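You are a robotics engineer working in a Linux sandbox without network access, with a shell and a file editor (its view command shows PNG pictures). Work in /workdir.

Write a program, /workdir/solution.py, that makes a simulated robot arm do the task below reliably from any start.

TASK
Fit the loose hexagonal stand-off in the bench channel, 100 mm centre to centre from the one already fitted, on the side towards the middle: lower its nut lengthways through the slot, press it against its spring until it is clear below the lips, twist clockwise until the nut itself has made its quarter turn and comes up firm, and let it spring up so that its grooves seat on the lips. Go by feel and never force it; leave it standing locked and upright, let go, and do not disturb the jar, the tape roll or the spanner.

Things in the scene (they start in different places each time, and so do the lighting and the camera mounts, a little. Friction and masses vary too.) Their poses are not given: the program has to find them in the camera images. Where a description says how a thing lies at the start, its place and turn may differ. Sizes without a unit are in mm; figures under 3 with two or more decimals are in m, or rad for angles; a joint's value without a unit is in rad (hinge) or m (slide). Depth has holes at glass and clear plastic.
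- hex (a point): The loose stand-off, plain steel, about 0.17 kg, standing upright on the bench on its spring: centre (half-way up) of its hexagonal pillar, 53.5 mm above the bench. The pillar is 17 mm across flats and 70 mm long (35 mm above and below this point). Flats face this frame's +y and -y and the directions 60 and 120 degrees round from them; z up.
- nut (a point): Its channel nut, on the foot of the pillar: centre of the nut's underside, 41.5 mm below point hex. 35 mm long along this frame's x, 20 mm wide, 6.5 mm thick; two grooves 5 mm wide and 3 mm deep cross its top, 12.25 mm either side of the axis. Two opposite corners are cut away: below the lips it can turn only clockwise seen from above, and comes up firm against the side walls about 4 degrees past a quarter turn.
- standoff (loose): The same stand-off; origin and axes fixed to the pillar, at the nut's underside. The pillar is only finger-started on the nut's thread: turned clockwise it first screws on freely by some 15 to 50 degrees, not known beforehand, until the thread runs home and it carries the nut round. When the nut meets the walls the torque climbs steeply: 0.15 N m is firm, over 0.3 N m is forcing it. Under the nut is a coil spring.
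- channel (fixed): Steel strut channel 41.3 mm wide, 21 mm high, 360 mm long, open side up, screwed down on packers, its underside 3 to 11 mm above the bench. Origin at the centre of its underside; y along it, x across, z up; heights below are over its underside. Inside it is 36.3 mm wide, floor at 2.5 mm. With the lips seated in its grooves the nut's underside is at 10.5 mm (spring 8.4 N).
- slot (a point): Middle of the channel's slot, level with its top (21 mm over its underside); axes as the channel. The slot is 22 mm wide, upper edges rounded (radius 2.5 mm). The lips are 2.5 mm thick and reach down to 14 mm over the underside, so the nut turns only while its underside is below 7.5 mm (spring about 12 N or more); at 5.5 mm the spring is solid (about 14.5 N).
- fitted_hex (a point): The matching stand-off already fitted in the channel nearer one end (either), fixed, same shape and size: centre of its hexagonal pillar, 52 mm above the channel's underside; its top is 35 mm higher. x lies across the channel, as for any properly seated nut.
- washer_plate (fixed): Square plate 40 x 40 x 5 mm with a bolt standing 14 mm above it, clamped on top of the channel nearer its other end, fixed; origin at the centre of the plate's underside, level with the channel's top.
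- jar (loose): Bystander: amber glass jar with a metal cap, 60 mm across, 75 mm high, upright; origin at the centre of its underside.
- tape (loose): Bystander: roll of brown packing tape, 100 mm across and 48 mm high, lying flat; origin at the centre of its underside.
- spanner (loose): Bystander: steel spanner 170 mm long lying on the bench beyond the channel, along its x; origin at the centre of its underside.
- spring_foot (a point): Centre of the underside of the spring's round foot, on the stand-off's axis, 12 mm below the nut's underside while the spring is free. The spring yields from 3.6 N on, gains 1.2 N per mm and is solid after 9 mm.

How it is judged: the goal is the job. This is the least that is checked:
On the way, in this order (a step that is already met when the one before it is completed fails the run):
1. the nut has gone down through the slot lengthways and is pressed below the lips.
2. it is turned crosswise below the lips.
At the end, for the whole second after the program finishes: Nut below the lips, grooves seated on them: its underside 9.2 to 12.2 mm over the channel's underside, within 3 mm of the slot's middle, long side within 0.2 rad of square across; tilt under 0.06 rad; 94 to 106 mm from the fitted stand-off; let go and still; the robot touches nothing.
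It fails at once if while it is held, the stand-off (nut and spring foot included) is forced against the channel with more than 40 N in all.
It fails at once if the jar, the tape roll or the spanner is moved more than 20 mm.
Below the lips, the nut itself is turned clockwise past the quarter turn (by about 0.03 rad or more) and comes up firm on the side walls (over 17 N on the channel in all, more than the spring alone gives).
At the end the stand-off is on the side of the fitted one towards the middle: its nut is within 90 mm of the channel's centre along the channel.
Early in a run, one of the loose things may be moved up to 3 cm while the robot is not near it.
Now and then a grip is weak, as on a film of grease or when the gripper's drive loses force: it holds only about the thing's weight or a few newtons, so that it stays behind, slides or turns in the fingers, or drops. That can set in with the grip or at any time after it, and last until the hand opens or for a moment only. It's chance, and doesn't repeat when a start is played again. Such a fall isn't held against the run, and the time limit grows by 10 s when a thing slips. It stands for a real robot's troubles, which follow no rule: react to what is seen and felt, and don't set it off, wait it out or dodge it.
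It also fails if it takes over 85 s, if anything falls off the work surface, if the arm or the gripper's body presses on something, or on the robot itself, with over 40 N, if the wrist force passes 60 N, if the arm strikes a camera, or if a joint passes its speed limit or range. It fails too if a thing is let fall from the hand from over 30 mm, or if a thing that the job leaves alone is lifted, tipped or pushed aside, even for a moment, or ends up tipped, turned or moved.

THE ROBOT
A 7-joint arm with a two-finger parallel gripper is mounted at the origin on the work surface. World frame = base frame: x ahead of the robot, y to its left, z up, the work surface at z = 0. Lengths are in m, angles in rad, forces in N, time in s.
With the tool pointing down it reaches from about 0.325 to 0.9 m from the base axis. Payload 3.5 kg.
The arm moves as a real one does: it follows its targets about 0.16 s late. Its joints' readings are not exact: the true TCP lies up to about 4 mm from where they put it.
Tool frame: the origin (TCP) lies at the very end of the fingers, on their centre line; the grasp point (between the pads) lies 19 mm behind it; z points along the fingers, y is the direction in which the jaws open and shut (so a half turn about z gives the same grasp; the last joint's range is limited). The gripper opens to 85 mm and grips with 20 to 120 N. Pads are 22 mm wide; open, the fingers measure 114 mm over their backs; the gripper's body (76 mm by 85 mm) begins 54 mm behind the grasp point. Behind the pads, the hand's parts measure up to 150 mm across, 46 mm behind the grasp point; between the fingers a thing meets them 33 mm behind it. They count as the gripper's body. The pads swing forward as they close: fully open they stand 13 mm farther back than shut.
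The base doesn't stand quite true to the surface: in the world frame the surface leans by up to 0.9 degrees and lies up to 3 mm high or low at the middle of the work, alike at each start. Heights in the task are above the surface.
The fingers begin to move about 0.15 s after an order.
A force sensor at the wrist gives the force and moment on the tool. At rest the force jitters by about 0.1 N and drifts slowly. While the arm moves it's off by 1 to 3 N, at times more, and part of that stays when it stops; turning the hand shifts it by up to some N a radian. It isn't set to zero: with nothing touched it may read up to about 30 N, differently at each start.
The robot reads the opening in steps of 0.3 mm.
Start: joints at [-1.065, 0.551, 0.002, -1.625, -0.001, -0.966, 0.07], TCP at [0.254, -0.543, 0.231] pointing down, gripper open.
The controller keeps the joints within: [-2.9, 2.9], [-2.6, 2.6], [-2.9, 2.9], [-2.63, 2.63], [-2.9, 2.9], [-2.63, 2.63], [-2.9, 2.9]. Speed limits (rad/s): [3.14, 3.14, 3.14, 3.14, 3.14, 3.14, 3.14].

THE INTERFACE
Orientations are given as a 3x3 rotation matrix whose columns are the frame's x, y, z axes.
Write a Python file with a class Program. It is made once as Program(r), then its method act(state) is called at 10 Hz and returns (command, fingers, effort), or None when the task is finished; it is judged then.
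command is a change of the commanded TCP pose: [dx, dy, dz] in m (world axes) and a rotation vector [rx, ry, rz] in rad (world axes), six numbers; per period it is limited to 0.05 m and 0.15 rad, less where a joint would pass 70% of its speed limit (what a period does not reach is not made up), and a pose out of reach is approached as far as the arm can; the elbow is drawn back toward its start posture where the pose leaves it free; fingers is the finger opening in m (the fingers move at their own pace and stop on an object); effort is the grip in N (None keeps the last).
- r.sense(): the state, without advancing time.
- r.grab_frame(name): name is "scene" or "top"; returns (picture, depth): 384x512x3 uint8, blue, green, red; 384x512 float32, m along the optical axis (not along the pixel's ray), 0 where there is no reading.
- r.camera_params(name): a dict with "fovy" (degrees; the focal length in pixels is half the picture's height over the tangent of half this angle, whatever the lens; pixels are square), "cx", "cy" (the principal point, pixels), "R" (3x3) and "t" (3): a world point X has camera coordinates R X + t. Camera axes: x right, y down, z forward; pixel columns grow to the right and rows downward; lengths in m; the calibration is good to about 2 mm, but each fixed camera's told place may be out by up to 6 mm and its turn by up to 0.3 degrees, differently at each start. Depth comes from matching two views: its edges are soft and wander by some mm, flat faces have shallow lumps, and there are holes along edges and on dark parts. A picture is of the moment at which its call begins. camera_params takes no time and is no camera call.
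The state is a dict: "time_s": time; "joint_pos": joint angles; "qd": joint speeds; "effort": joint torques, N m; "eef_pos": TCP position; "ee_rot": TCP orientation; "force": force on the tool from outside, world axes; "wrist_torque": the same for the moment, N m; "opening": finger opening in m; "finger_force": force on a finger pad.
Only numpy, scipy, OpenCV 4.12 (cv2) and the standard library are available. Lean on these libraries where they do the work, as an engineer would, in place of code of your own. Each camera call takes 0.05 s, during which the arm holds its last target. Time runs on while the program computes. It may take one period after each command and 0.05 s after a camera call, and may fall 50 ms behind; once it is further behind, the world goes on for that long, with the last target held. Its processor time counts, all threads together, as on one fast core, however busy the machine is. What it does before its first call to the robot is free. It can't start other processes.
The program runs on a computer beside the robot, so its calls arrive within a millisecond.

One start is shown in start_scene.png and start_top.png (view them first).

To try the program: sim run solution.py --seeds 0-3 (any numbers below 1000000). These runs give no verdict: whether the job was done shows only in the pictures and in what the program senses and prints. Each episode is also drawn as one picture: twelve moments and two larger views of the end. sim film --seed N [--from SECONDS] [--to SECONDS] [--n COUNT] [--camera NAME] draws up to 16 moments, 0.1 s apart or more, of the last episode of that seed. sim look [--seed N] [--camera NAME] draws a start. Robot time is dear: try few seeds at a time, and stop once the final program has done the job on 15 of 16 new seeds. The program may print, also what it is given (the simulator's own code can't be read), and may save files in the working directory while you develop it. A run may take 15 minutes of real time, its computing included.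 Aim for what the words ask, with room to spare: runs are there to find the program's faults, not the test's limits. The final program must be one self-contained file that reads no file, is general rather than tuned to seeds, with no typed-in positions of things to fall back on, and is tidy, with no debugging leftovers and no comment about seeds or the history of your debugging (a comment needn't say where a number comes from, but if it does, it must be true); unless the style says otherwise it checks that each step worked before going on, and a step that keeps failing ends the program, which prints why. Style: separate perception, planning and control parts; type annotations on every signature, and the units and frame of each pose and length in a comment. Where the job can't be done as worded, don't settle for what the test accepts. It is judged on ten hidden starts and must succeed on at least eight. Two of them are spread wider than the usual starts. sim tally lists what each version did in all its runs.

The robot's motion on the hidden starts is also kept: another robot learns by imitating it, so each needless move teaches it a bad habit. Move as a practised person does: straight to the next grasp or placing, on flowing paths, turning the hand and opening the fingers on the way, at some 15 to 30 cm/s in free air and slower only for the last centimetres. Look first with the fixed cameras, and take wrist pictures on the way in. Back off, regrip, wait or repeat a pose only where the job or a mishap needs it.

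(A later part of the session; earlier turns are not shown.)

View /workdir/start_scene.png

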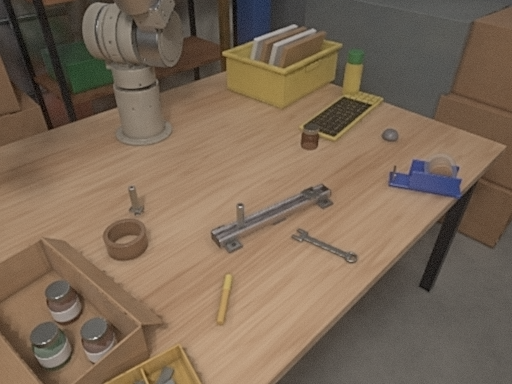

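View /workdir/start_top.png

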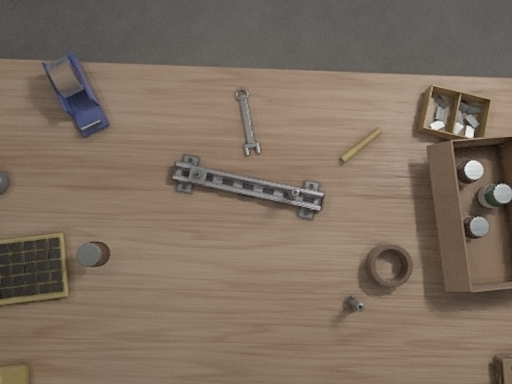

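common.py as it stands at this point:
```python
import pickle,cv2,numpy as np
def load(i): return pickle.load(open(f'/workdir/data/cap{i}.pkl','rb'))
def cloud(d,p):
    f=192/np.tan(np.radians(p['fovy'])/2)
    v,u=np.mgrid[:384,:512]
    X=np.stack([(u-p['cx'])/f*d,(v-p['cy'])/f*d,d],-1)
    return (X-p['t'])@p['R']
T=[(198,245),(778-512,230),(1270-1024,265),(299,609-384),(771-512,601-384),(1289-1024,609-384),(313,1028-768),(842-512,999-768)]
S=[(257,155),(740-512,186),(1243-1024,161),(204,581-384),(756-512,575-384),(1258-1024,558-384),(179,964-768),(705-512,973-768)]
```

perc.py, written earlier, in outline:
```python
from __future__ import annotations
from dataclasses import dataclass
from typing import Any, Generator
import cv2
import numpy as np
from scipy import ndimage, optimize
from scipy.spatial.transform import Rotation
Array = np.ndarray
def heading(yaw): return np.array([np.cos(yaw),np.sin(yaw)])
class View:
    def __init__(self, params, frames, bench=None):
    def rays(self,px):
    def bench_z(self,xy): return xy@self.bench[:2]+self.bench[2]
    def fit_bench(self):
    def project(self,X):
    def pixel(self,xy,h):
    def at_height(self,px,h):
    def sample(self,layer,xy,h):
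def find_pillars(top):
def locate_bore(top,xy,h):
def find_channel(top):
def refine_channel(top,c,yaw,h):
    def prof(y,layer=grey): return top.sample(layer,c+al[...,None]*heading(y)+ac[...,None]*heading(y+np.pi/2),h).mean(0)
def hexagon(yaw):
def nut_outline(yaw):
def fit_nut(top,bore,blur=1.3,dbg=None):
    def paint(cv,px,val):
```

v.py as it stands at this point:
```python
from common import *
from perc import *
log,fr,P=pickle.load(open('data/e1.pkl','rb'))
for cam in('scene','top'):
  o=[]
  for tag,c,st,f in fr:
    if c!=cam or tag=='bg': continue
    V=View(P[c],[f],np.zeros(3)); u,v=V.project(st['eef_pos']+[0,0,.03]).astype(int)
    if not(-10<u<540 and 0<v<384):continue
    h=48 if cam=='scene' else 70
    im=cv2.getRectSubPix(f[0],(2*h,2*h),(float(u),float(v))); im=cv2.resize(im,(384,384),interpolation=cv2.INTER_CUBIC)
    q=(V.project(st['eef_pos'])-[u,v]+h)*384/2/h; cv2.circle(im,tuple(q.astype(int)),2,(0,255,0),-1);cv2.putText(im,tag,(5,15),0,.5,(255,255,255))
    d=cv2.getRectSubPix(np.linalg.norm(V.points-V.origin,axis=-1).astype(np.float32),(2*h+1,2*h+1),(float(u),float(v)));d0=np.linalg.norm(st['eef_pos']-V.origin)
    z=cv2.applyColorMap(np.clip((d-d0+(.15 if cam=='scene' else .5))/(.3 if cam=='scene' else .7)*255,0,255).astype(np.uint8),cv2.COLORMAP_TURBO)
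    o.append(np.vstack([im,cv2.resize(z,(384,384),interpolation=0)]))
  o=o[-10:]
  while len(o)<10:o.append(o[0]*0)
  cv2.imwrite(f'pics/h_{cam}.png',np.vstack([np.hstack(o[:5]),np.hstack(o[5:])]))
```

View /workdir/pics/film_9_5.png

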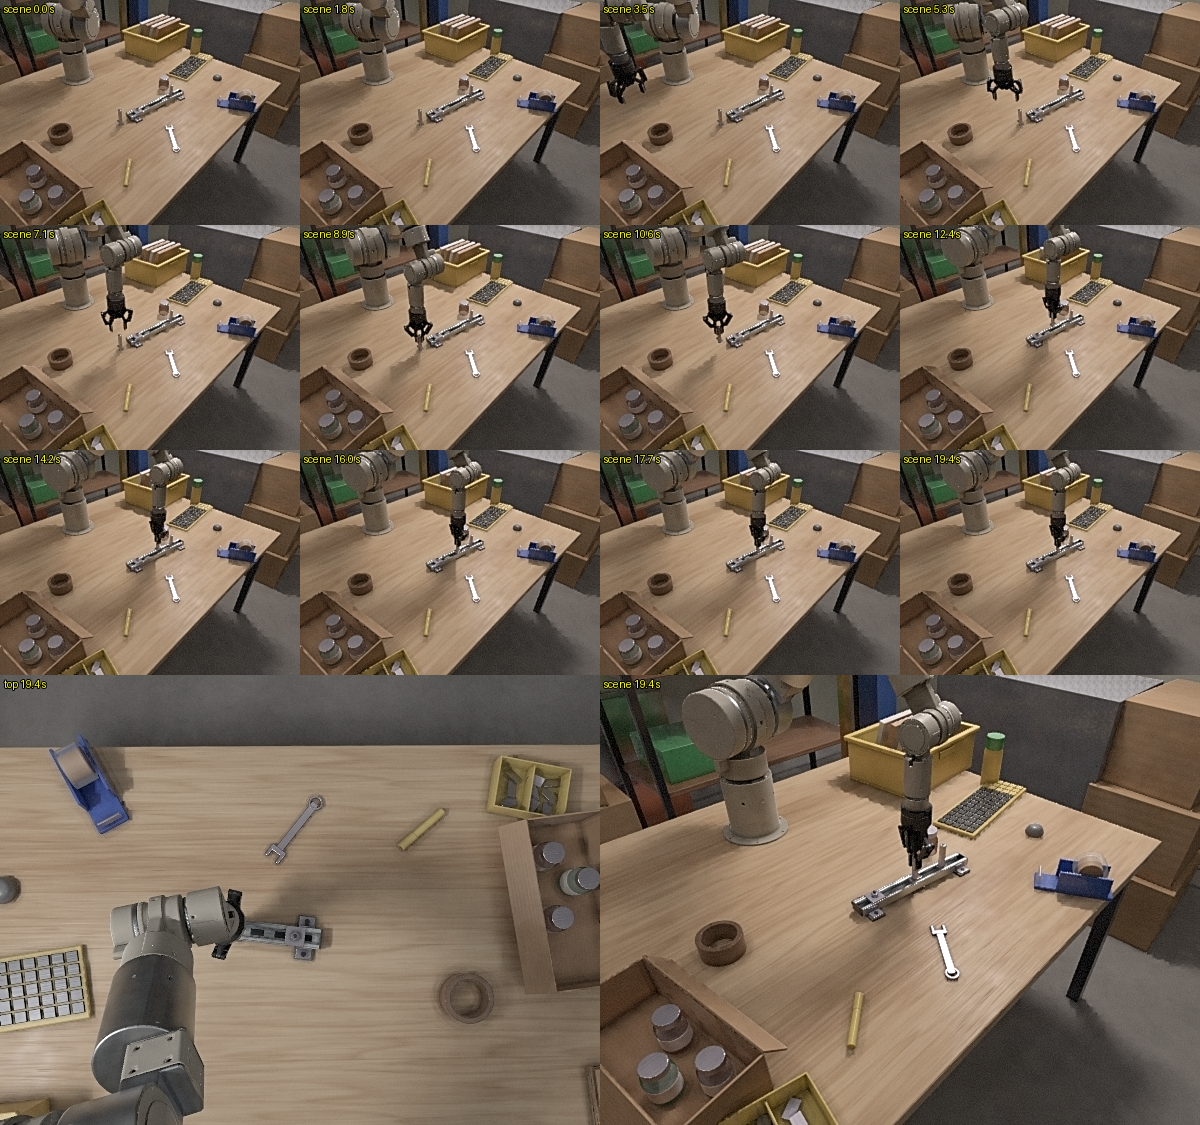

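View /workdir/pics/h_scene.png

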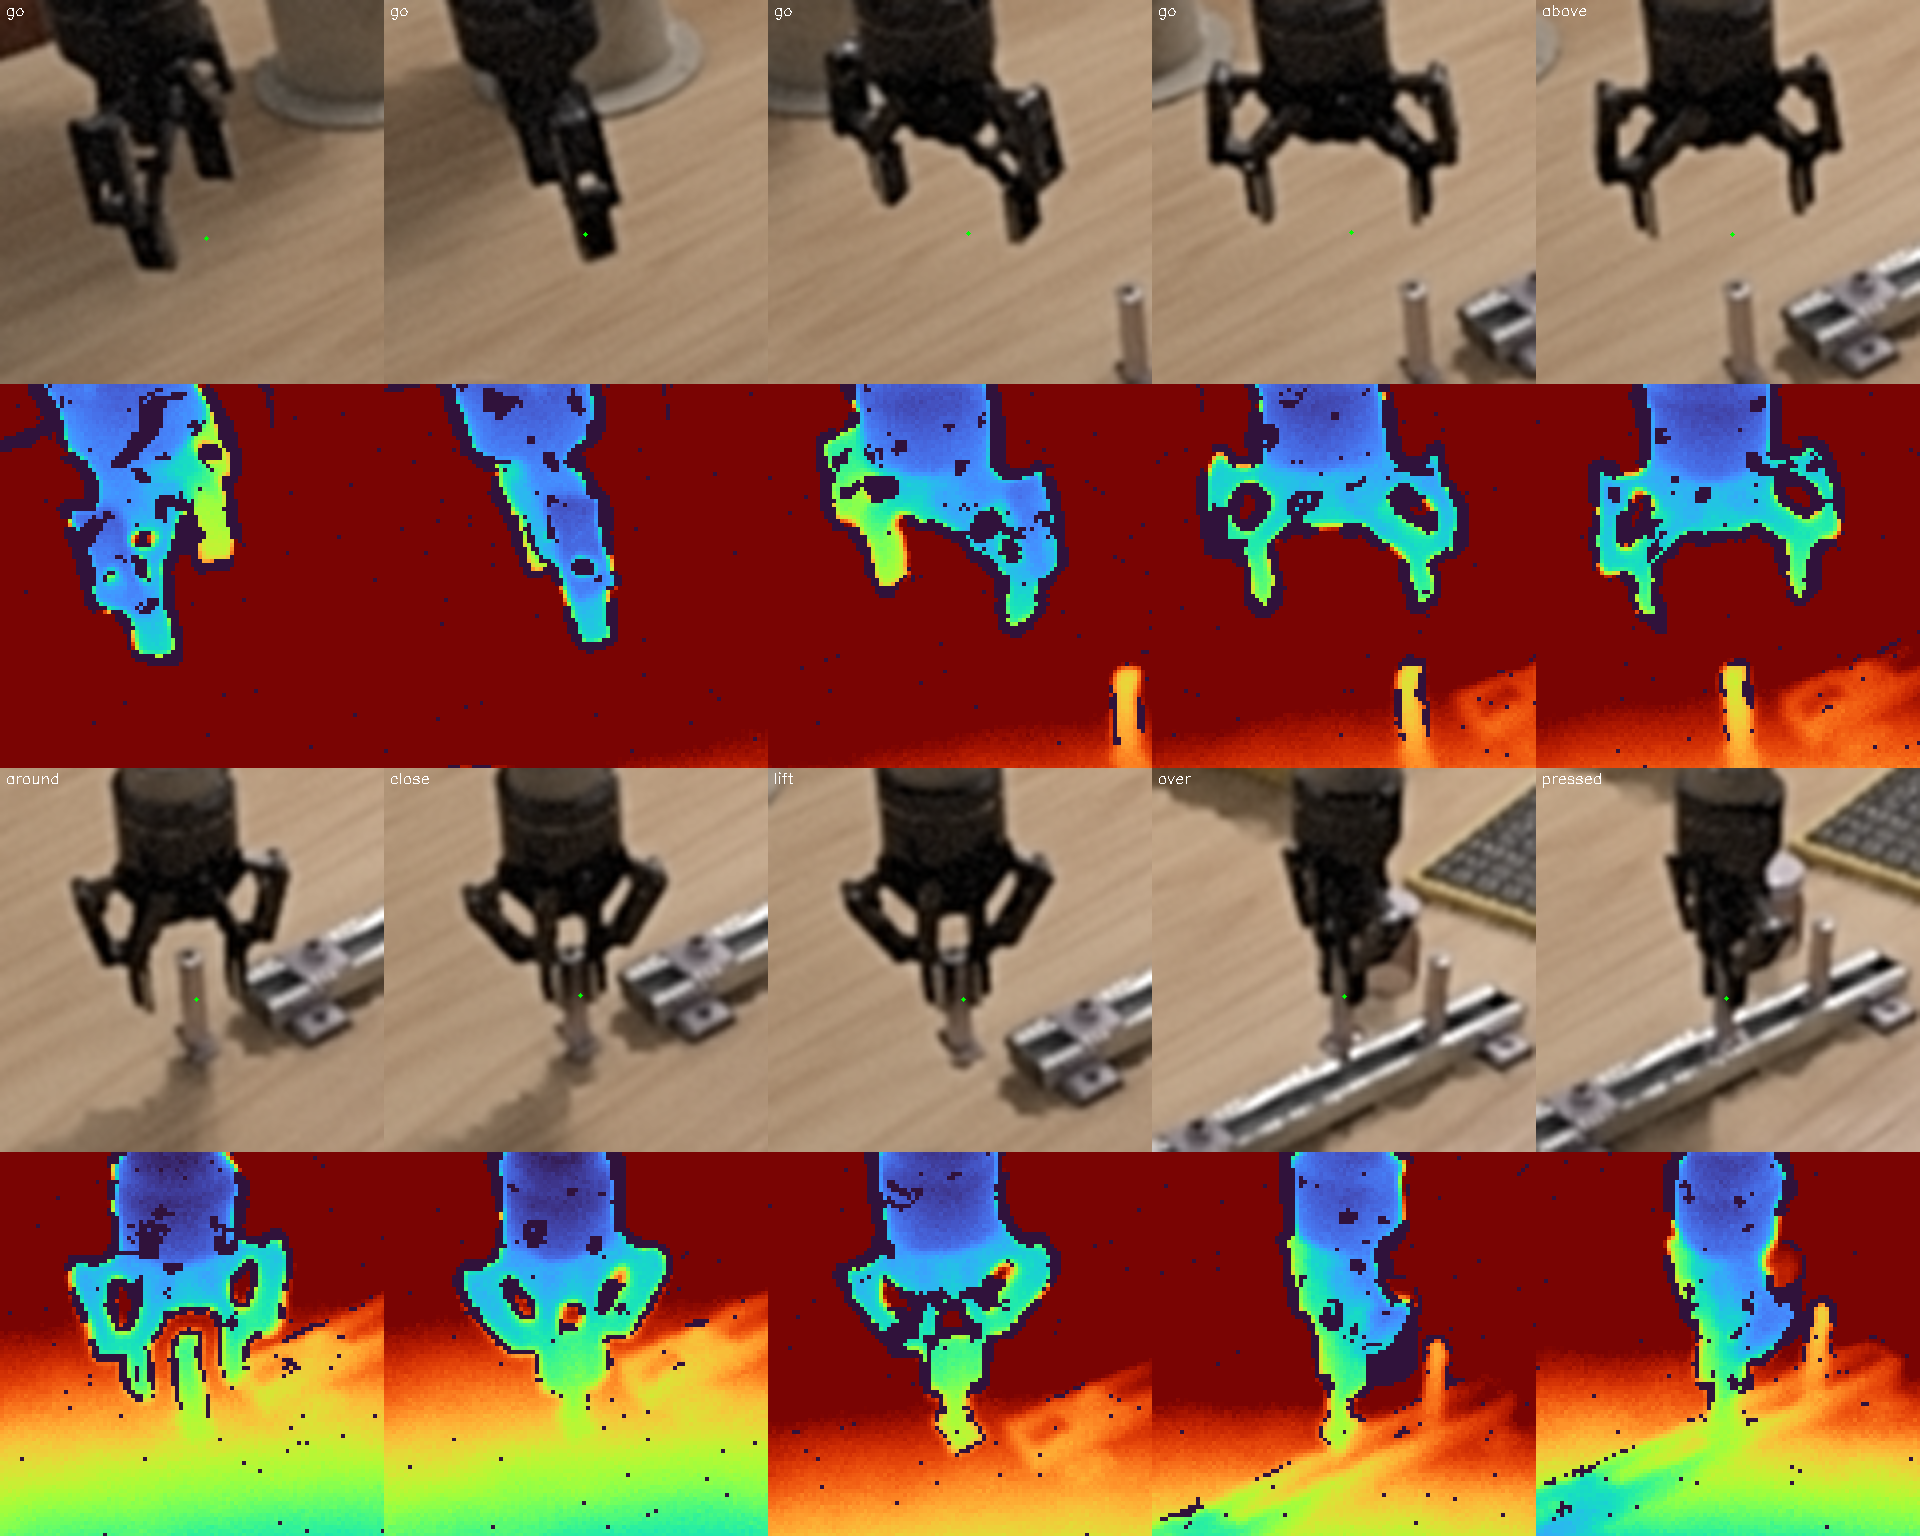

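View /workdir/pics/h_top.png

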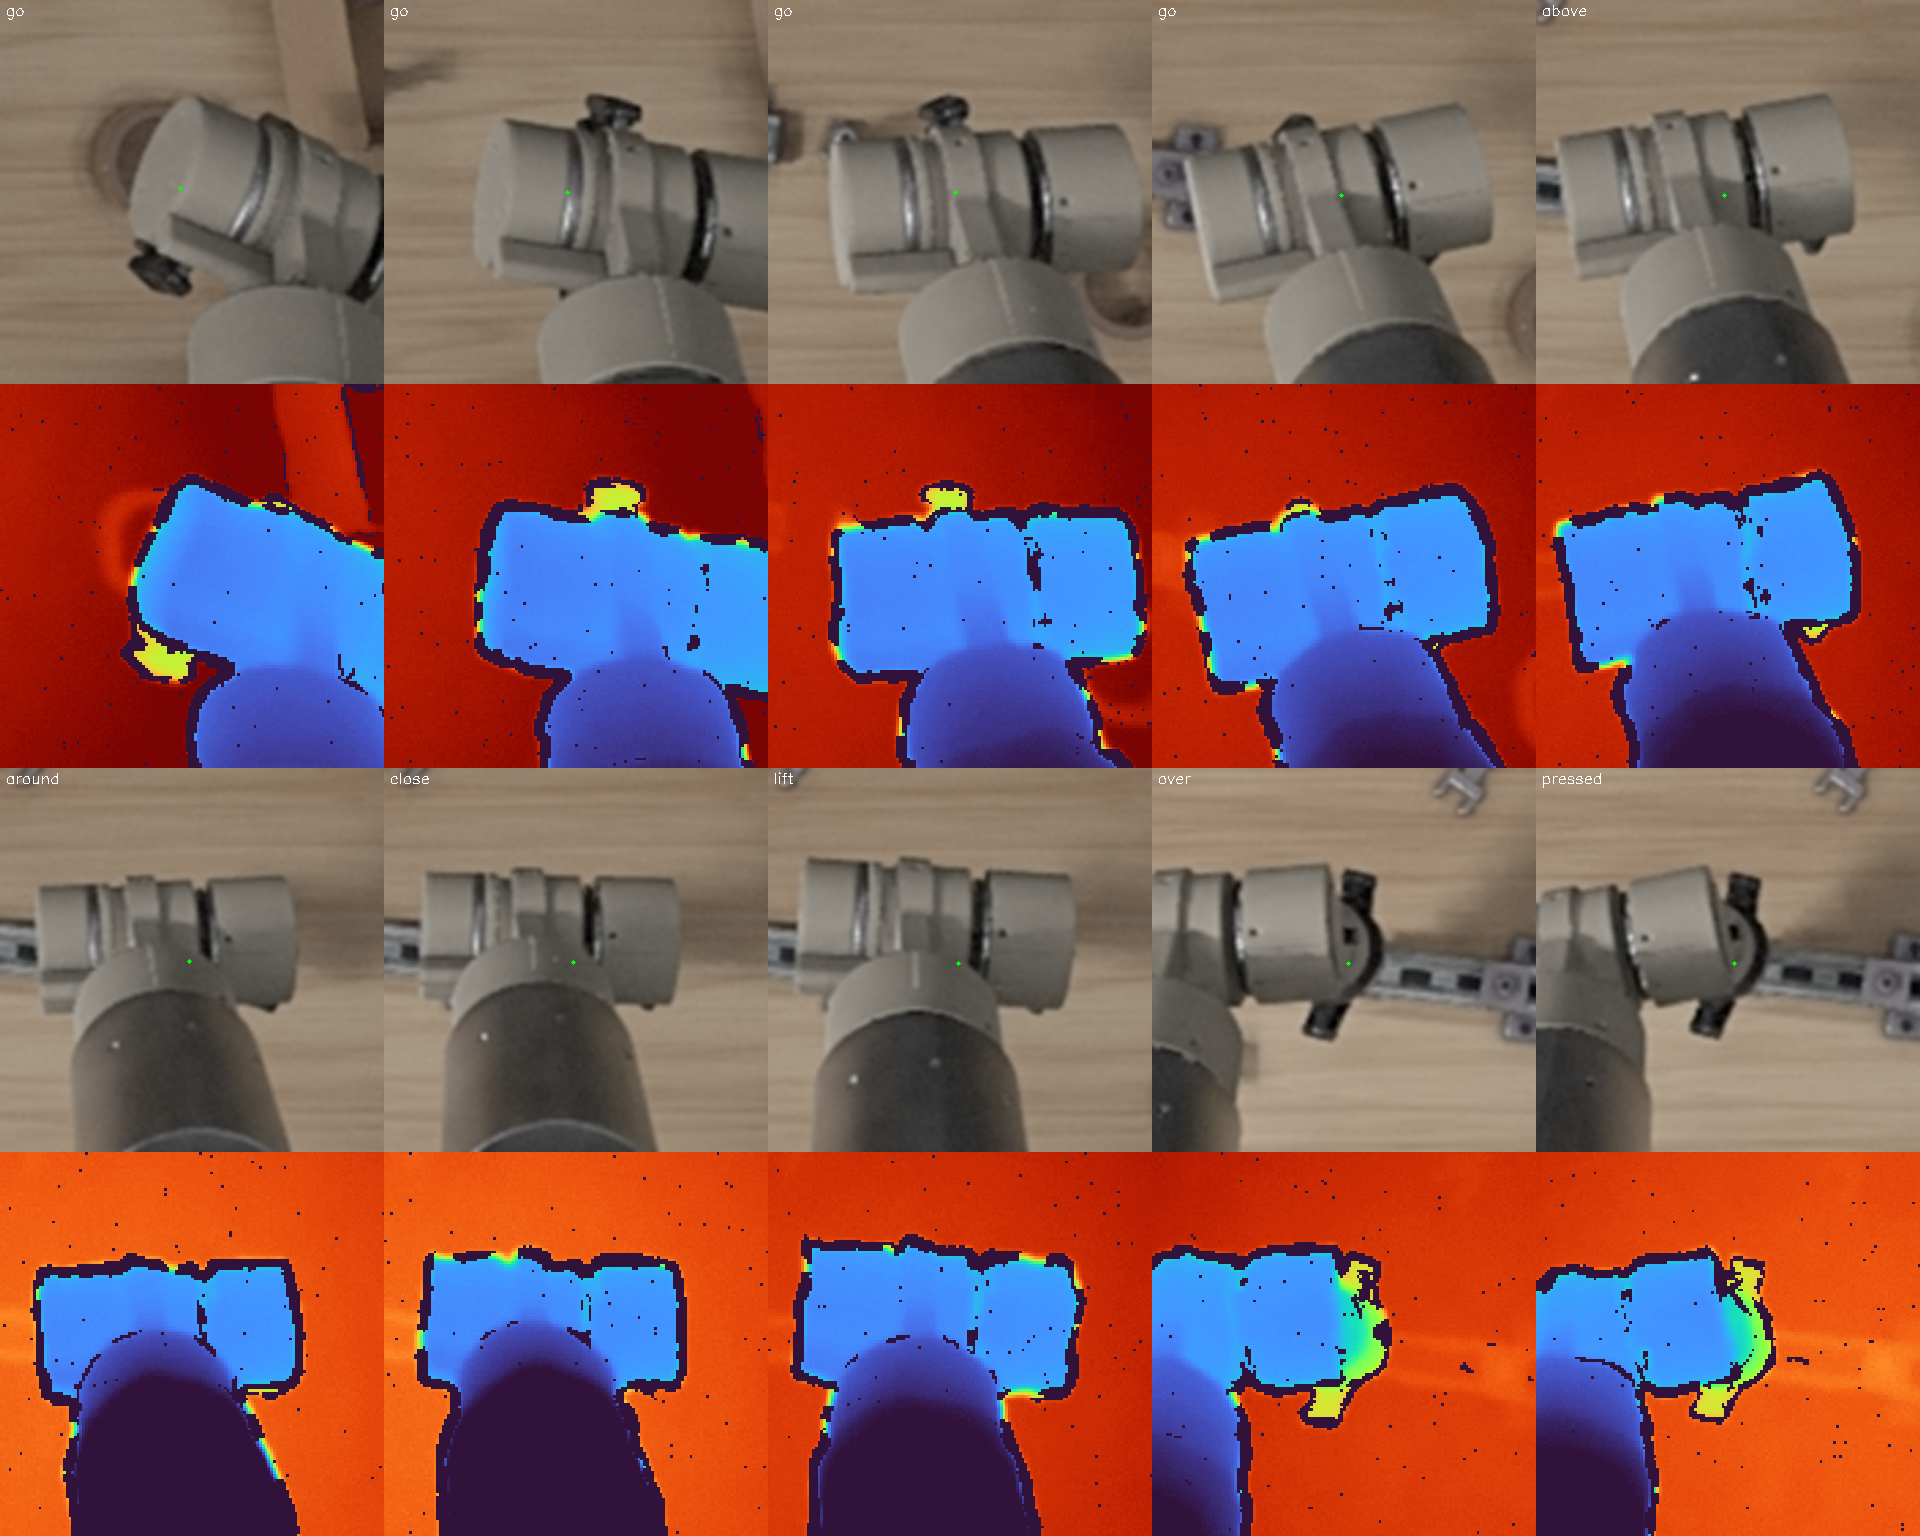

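```bash
cd /workdir; cat > v.py <<'E'
from common import *
from perc import *
np.set_printoptions(precision=1,suppress=True,linewidth=200)
log,fr,P=pickle.load(open('data/e1.pkl','rb'))
print(log[0]['force'],log[0]['wrist_torque'])
o=[]
for tag,c,st,f in fr:
    if c!='scene' or tag=='bg': continue
    V=View(P[c],[f],np.zeros(3)); Q=(V.points[V.valid]-st['eef_pos'])@st['ee_rot']
    row=[]
    for z0 in np.arange(.10,.30,.02):
        q=Q[(-Q[:,2]>z0)&(-Q[:,2]<z0+.02)&(np.hypot(Q[:,0],Q[:,1])<.062)][:,:2]
        if len(q)<40: row.append('-');continue
        r=optimize.least_squares(lambda p:np.linalg.norm(q-p[:2],axis=1)-p[2],[0,0,.04],loss='soft_l1',f_scale=.001)
        w=st['ee_rot'][:2,:2]@r.x[:2]*1e3
        row.append('%5.1f %5.1f r%4.1f'%(*w,r.x[2]*1e3))
    print(tag[:4],'|'.join(row))
    # rectified colour
    ax=st['ee_rot'][:,2]; lat=np.cross(st['eef_pos']-V.origin,ax);lat/=np.linalg.norm(lat)
    zz,ss=np.meshgrid(np.arange(.32,-.06,-.001),np.arange(-.08,.08,.001),indexing='ij')
    px=V.project(st['eef_pos']-zz[...,None]*ax+ss[...,None]*lat).astype(np.float32)
    im=cv2.remap(f[0],px[...,0],px[...,1],cv2.INTER_CUBIC); im=(255*(im/255)**.6).astype(np.uint8); im[20::50,:10]=(0,0,255);im[::4,80]=(0,255,0);o.append(im)
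cv2.imwrite('pics/r.png',cv2.resize(np.hstack(o[-8:]),None,fx=1.5,fy=1.5))
# registration
o=[]
for i in range(8):
    D=load(i);top=View(D['top_p'],D['top']); sc=View(D['scene_p'],D['scene'])
    s=.002
    grid=np.stack(np.meshgrid(np.arange(.25,.85,s),np.arange(-.35,.35,s),indexing='ij'),-1)
    ims=[];ms=[]
    for V in(top,sc):
        m=V.sample(ndimage.binary_dilation(abs(cv2.blur(V.height,(3,3)))>.007,iterations=3),grid,0)<.2
        g=np.log(V.sample(V.image.mean(2),grid,0).clip(0)+10)
        ims.append(g);ms.append(m)
    m=(ms[0]&ms[1]).astype(np.float32)
    def nb(g,sg):return cv2.GaussianBlur(g*m,(0,0),sg)/(cv2.GaussianBlur(m,(0,0),sg)+1e-4)
    hp=[np.clip(nb(g,1.2)-nb(g,5),-.06,.06)*m for g in ims]
    W=np.eye(2,3,dtype=np.float32)
    res=[]
    for sl in (np.s_[:,:],np.s_[:150,:175],np.s_[:150,175:],np.s_[150:,:175],np.s_[150:,175:]):
        a,b=hp[0][sl],hp[1][sl]
        sco=cv2.matchTemplate(b,a[12:-12,12:-12],cv2.TM_CCOEFF_NORMED);sco=cv2.resize(sco,None,fx=10,fy=10,interpolation=cv2.INTER_CUBIC)
        ij=np.array(np.unravel_index(sco.argmax(),sco.shape));res.append(str(((ij+.5)/10-.5-12)*2)+'%.2f'%sco.max())
    print(i,*res)
    if i<4:o.append(np.vstack(hp))
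cv2.imwrite('pics/g.png',(np.hstack(o)*2000+128).astype(np.uint8))
E
python3 v.py
```

View /workdir/pics/r.png

View /workdir/pics/g.png

```text
[  1.9 -10.1  -2. ] [-0.7 -0.1 -0.3]
go -|-|-|-|-|-|-|-|-|-
go -|-|-|-|-|-|-|-|-|-
go  28.8  33.5 r13.7|-|-|-|-|-|-|-|-|-
go -138.3 -20.7 r154.5|  1.0  -7.3 r35.4|  4.3  -7.1 r34.3|  4.3  -7.0 r33.4|  6.2  -6.8 r23.4| -2.5 -11.7 r34.4| -1.6  -8.9 r35.4|  0.7  -4.9 r31.5| -1.9  -8.8 r34.9| -2.9 -17.3 r38.6
go -110.0 -82.7 r151.8|  2.2  -8.2 r36.4|  4.0  -7.2 r35.2|  4.5  -6.5 r32.8|  5.6  -8.4 r24.1|  5.1  -6.8 r27.0|  3.9  -7.0 r29.9|  2.7  -5.2 r31.1|  1.4  -5.1 r32.6|  3.5  -6.8 r28.9
go  17.1  20.6 r46.1|  4.1  -6.1 r33.5|  3.0  -4.2 r37.2|  1.5  -4.7 r34.6|  2.4  -6.8 r26.8|  5.9  -7.9 r25.6|  4.5  -7.5 r28.5|  0.7  -7.6 r30.9|  4.9  -7.6 r27.9|  3.2  -6.1 r28.9
go -37.2  91.6 r122.1| -0.1  -3.9 r38.7|  2.9  -6.3 r36.6|  5.1  -9.5 r32.1|  3.9  -7.5 r24.7|  6.2  -9.0 r25.7|  4.9  -8.0 r29.3|  3.5  -7.5 r30.5|  2.9  -6.2 r31.3|  3.7  -6.5 r27.2
go -98.2 100.6 r160.3|  1.2  -5.2 r35.2|  3.0  -7.2 r36.0|  5.8  -9.1 r31.3|  9.3 -12.8 r19.8|  3.5  -7.7 r28.8|  3.8  -6.4 r30.0|  4.1  -5.6 r30.2|  2.4  -5.2 r30.6|  5.0  -5.8 r26.5
abov -54.7  30.7 r84.3|  3.3  -7.7 r33.2|  4.6  -7.4 r34.9|  4.7  -8.1 r32.4|  4.7  -8.1 r24.9|  4.1  -8.5 r29.3|  4.8  -9.5 r28.6|  3.6  -8.7 r28.2|  3.8  -7.0 r29.3|  8.7  -8.8 r22.3
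arou -63.5  35.9 r93.9|  2.1  -6.9 r36.0|  1.8  -7.8 r37.6|  4.6  -8.2 r33.0|  3.7  -8.1 r26.1|  3.6  -7.3 r27.7|  4.9  -8.7 r29.0|  6.2  -7.5 r28.6|  5.1  -7.7 r27.7|  7.8  -9.3 r23.0
clos -43.1  19.6 r68.3|  2.6  -9.0 r33.6|  6.1 -11.6 r32.7|  6.5 -11.0 r30.7|  4.5  -9.3 r25.0|  5.0  -6.8 r28.1|  3.1  -5.8 r31.3|  3.4  -5.4 r30.3|  2.3  -6.8 r29.3|  6.0  -9.1 r24.5
lift -67.6  33.1 r96.5|  4.2  -7.9 r33.6|  6.8 -10.1 r32.9|  5.1  -8.6 r32.8|  4.9  -6.9 r26.7|  1.7  -5.1 r30.8|  4.7  -8.6 r28.3|  3.3  -7.8 r29.7|  4.4  -9.1 r28.5|  5.3  -9.4 r25.4
over  27.6 126.9 r152.2|  2.4  -5.1 r36.5| -6.6   0.5 r48.7|  2.3  -9.5 r33.2|  2.1  -5.8 r27.0|  5.2  -5.7 r28.3|  4.8  -6.0 r30.5|  2.9  -6.4 r31.4|  3.3  -6.3 r30.5|  3.0  -5.9 r26.1
pres  12.6  18.4 r45.9|  4.0  -9.7 r32.0|  3.6 -11.7 r33.2|  1.3  -9.1 r33.8|  2.0  -9.1 r27.2|  1.0  -7.9 r27.9|  3.0  -7.4 r29.3|  3.8  -5.8 r30.8|  3.9  -6.2 r30.5|  4.5  -6.2 r26.7
0 [-6.9 -0.5]0.80 [-7.1  0.9]0.93 [-6.9 -1.1]0.80 [-6.7  0.5]0.88 [-6.7 -2.3]0.73
1 [ 4.7 -5.5]0.76 [ 5.5 -5.1]0.83 [ 4.9 -6.3]0.74 [ 4.7 -4.9]0.82 [ 4.3 -5.9]0.68
2 [-5.1  1.9]0.82 [-5.1  2.5]0.88 [-5.3  0.5]0.74 [-5.1  2.7]0.82 [-5.3  1.1]0.89
3 [ 0.7 -0.7]0.75 [ 1.7 -0.9]0.90 [-0.9 -2.9]0.76 [ 1.1 -1.9]0.83 [-0.7  0.7]0.70
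4 [-1.1  1.1]0.80 [-0.7  0.9]0.88 [-3.3  1.1]0.81 [0.5 0.9]0.85 [-2.5  0.9]0.89
5 [-3.1  3.3]0.85 [-2.9  2.7]0.90 [-3.9  3.3]0.80 [-2.7  3.5]0.92 [-3.3  4.3]0.79
6 [1.1 1.1]0.81 [1.5 0.7]0.79 [1.1 2.9]0.76 [1.1 0.3]0.90 [0.7 1.3]0.79
7 [-1.5  2.9]0.84 [-2.3  3.5]0.90 [-0.7  4.7]0.82 [-2.5  2.9]0.83 [-0.7  0.1]0.93
```

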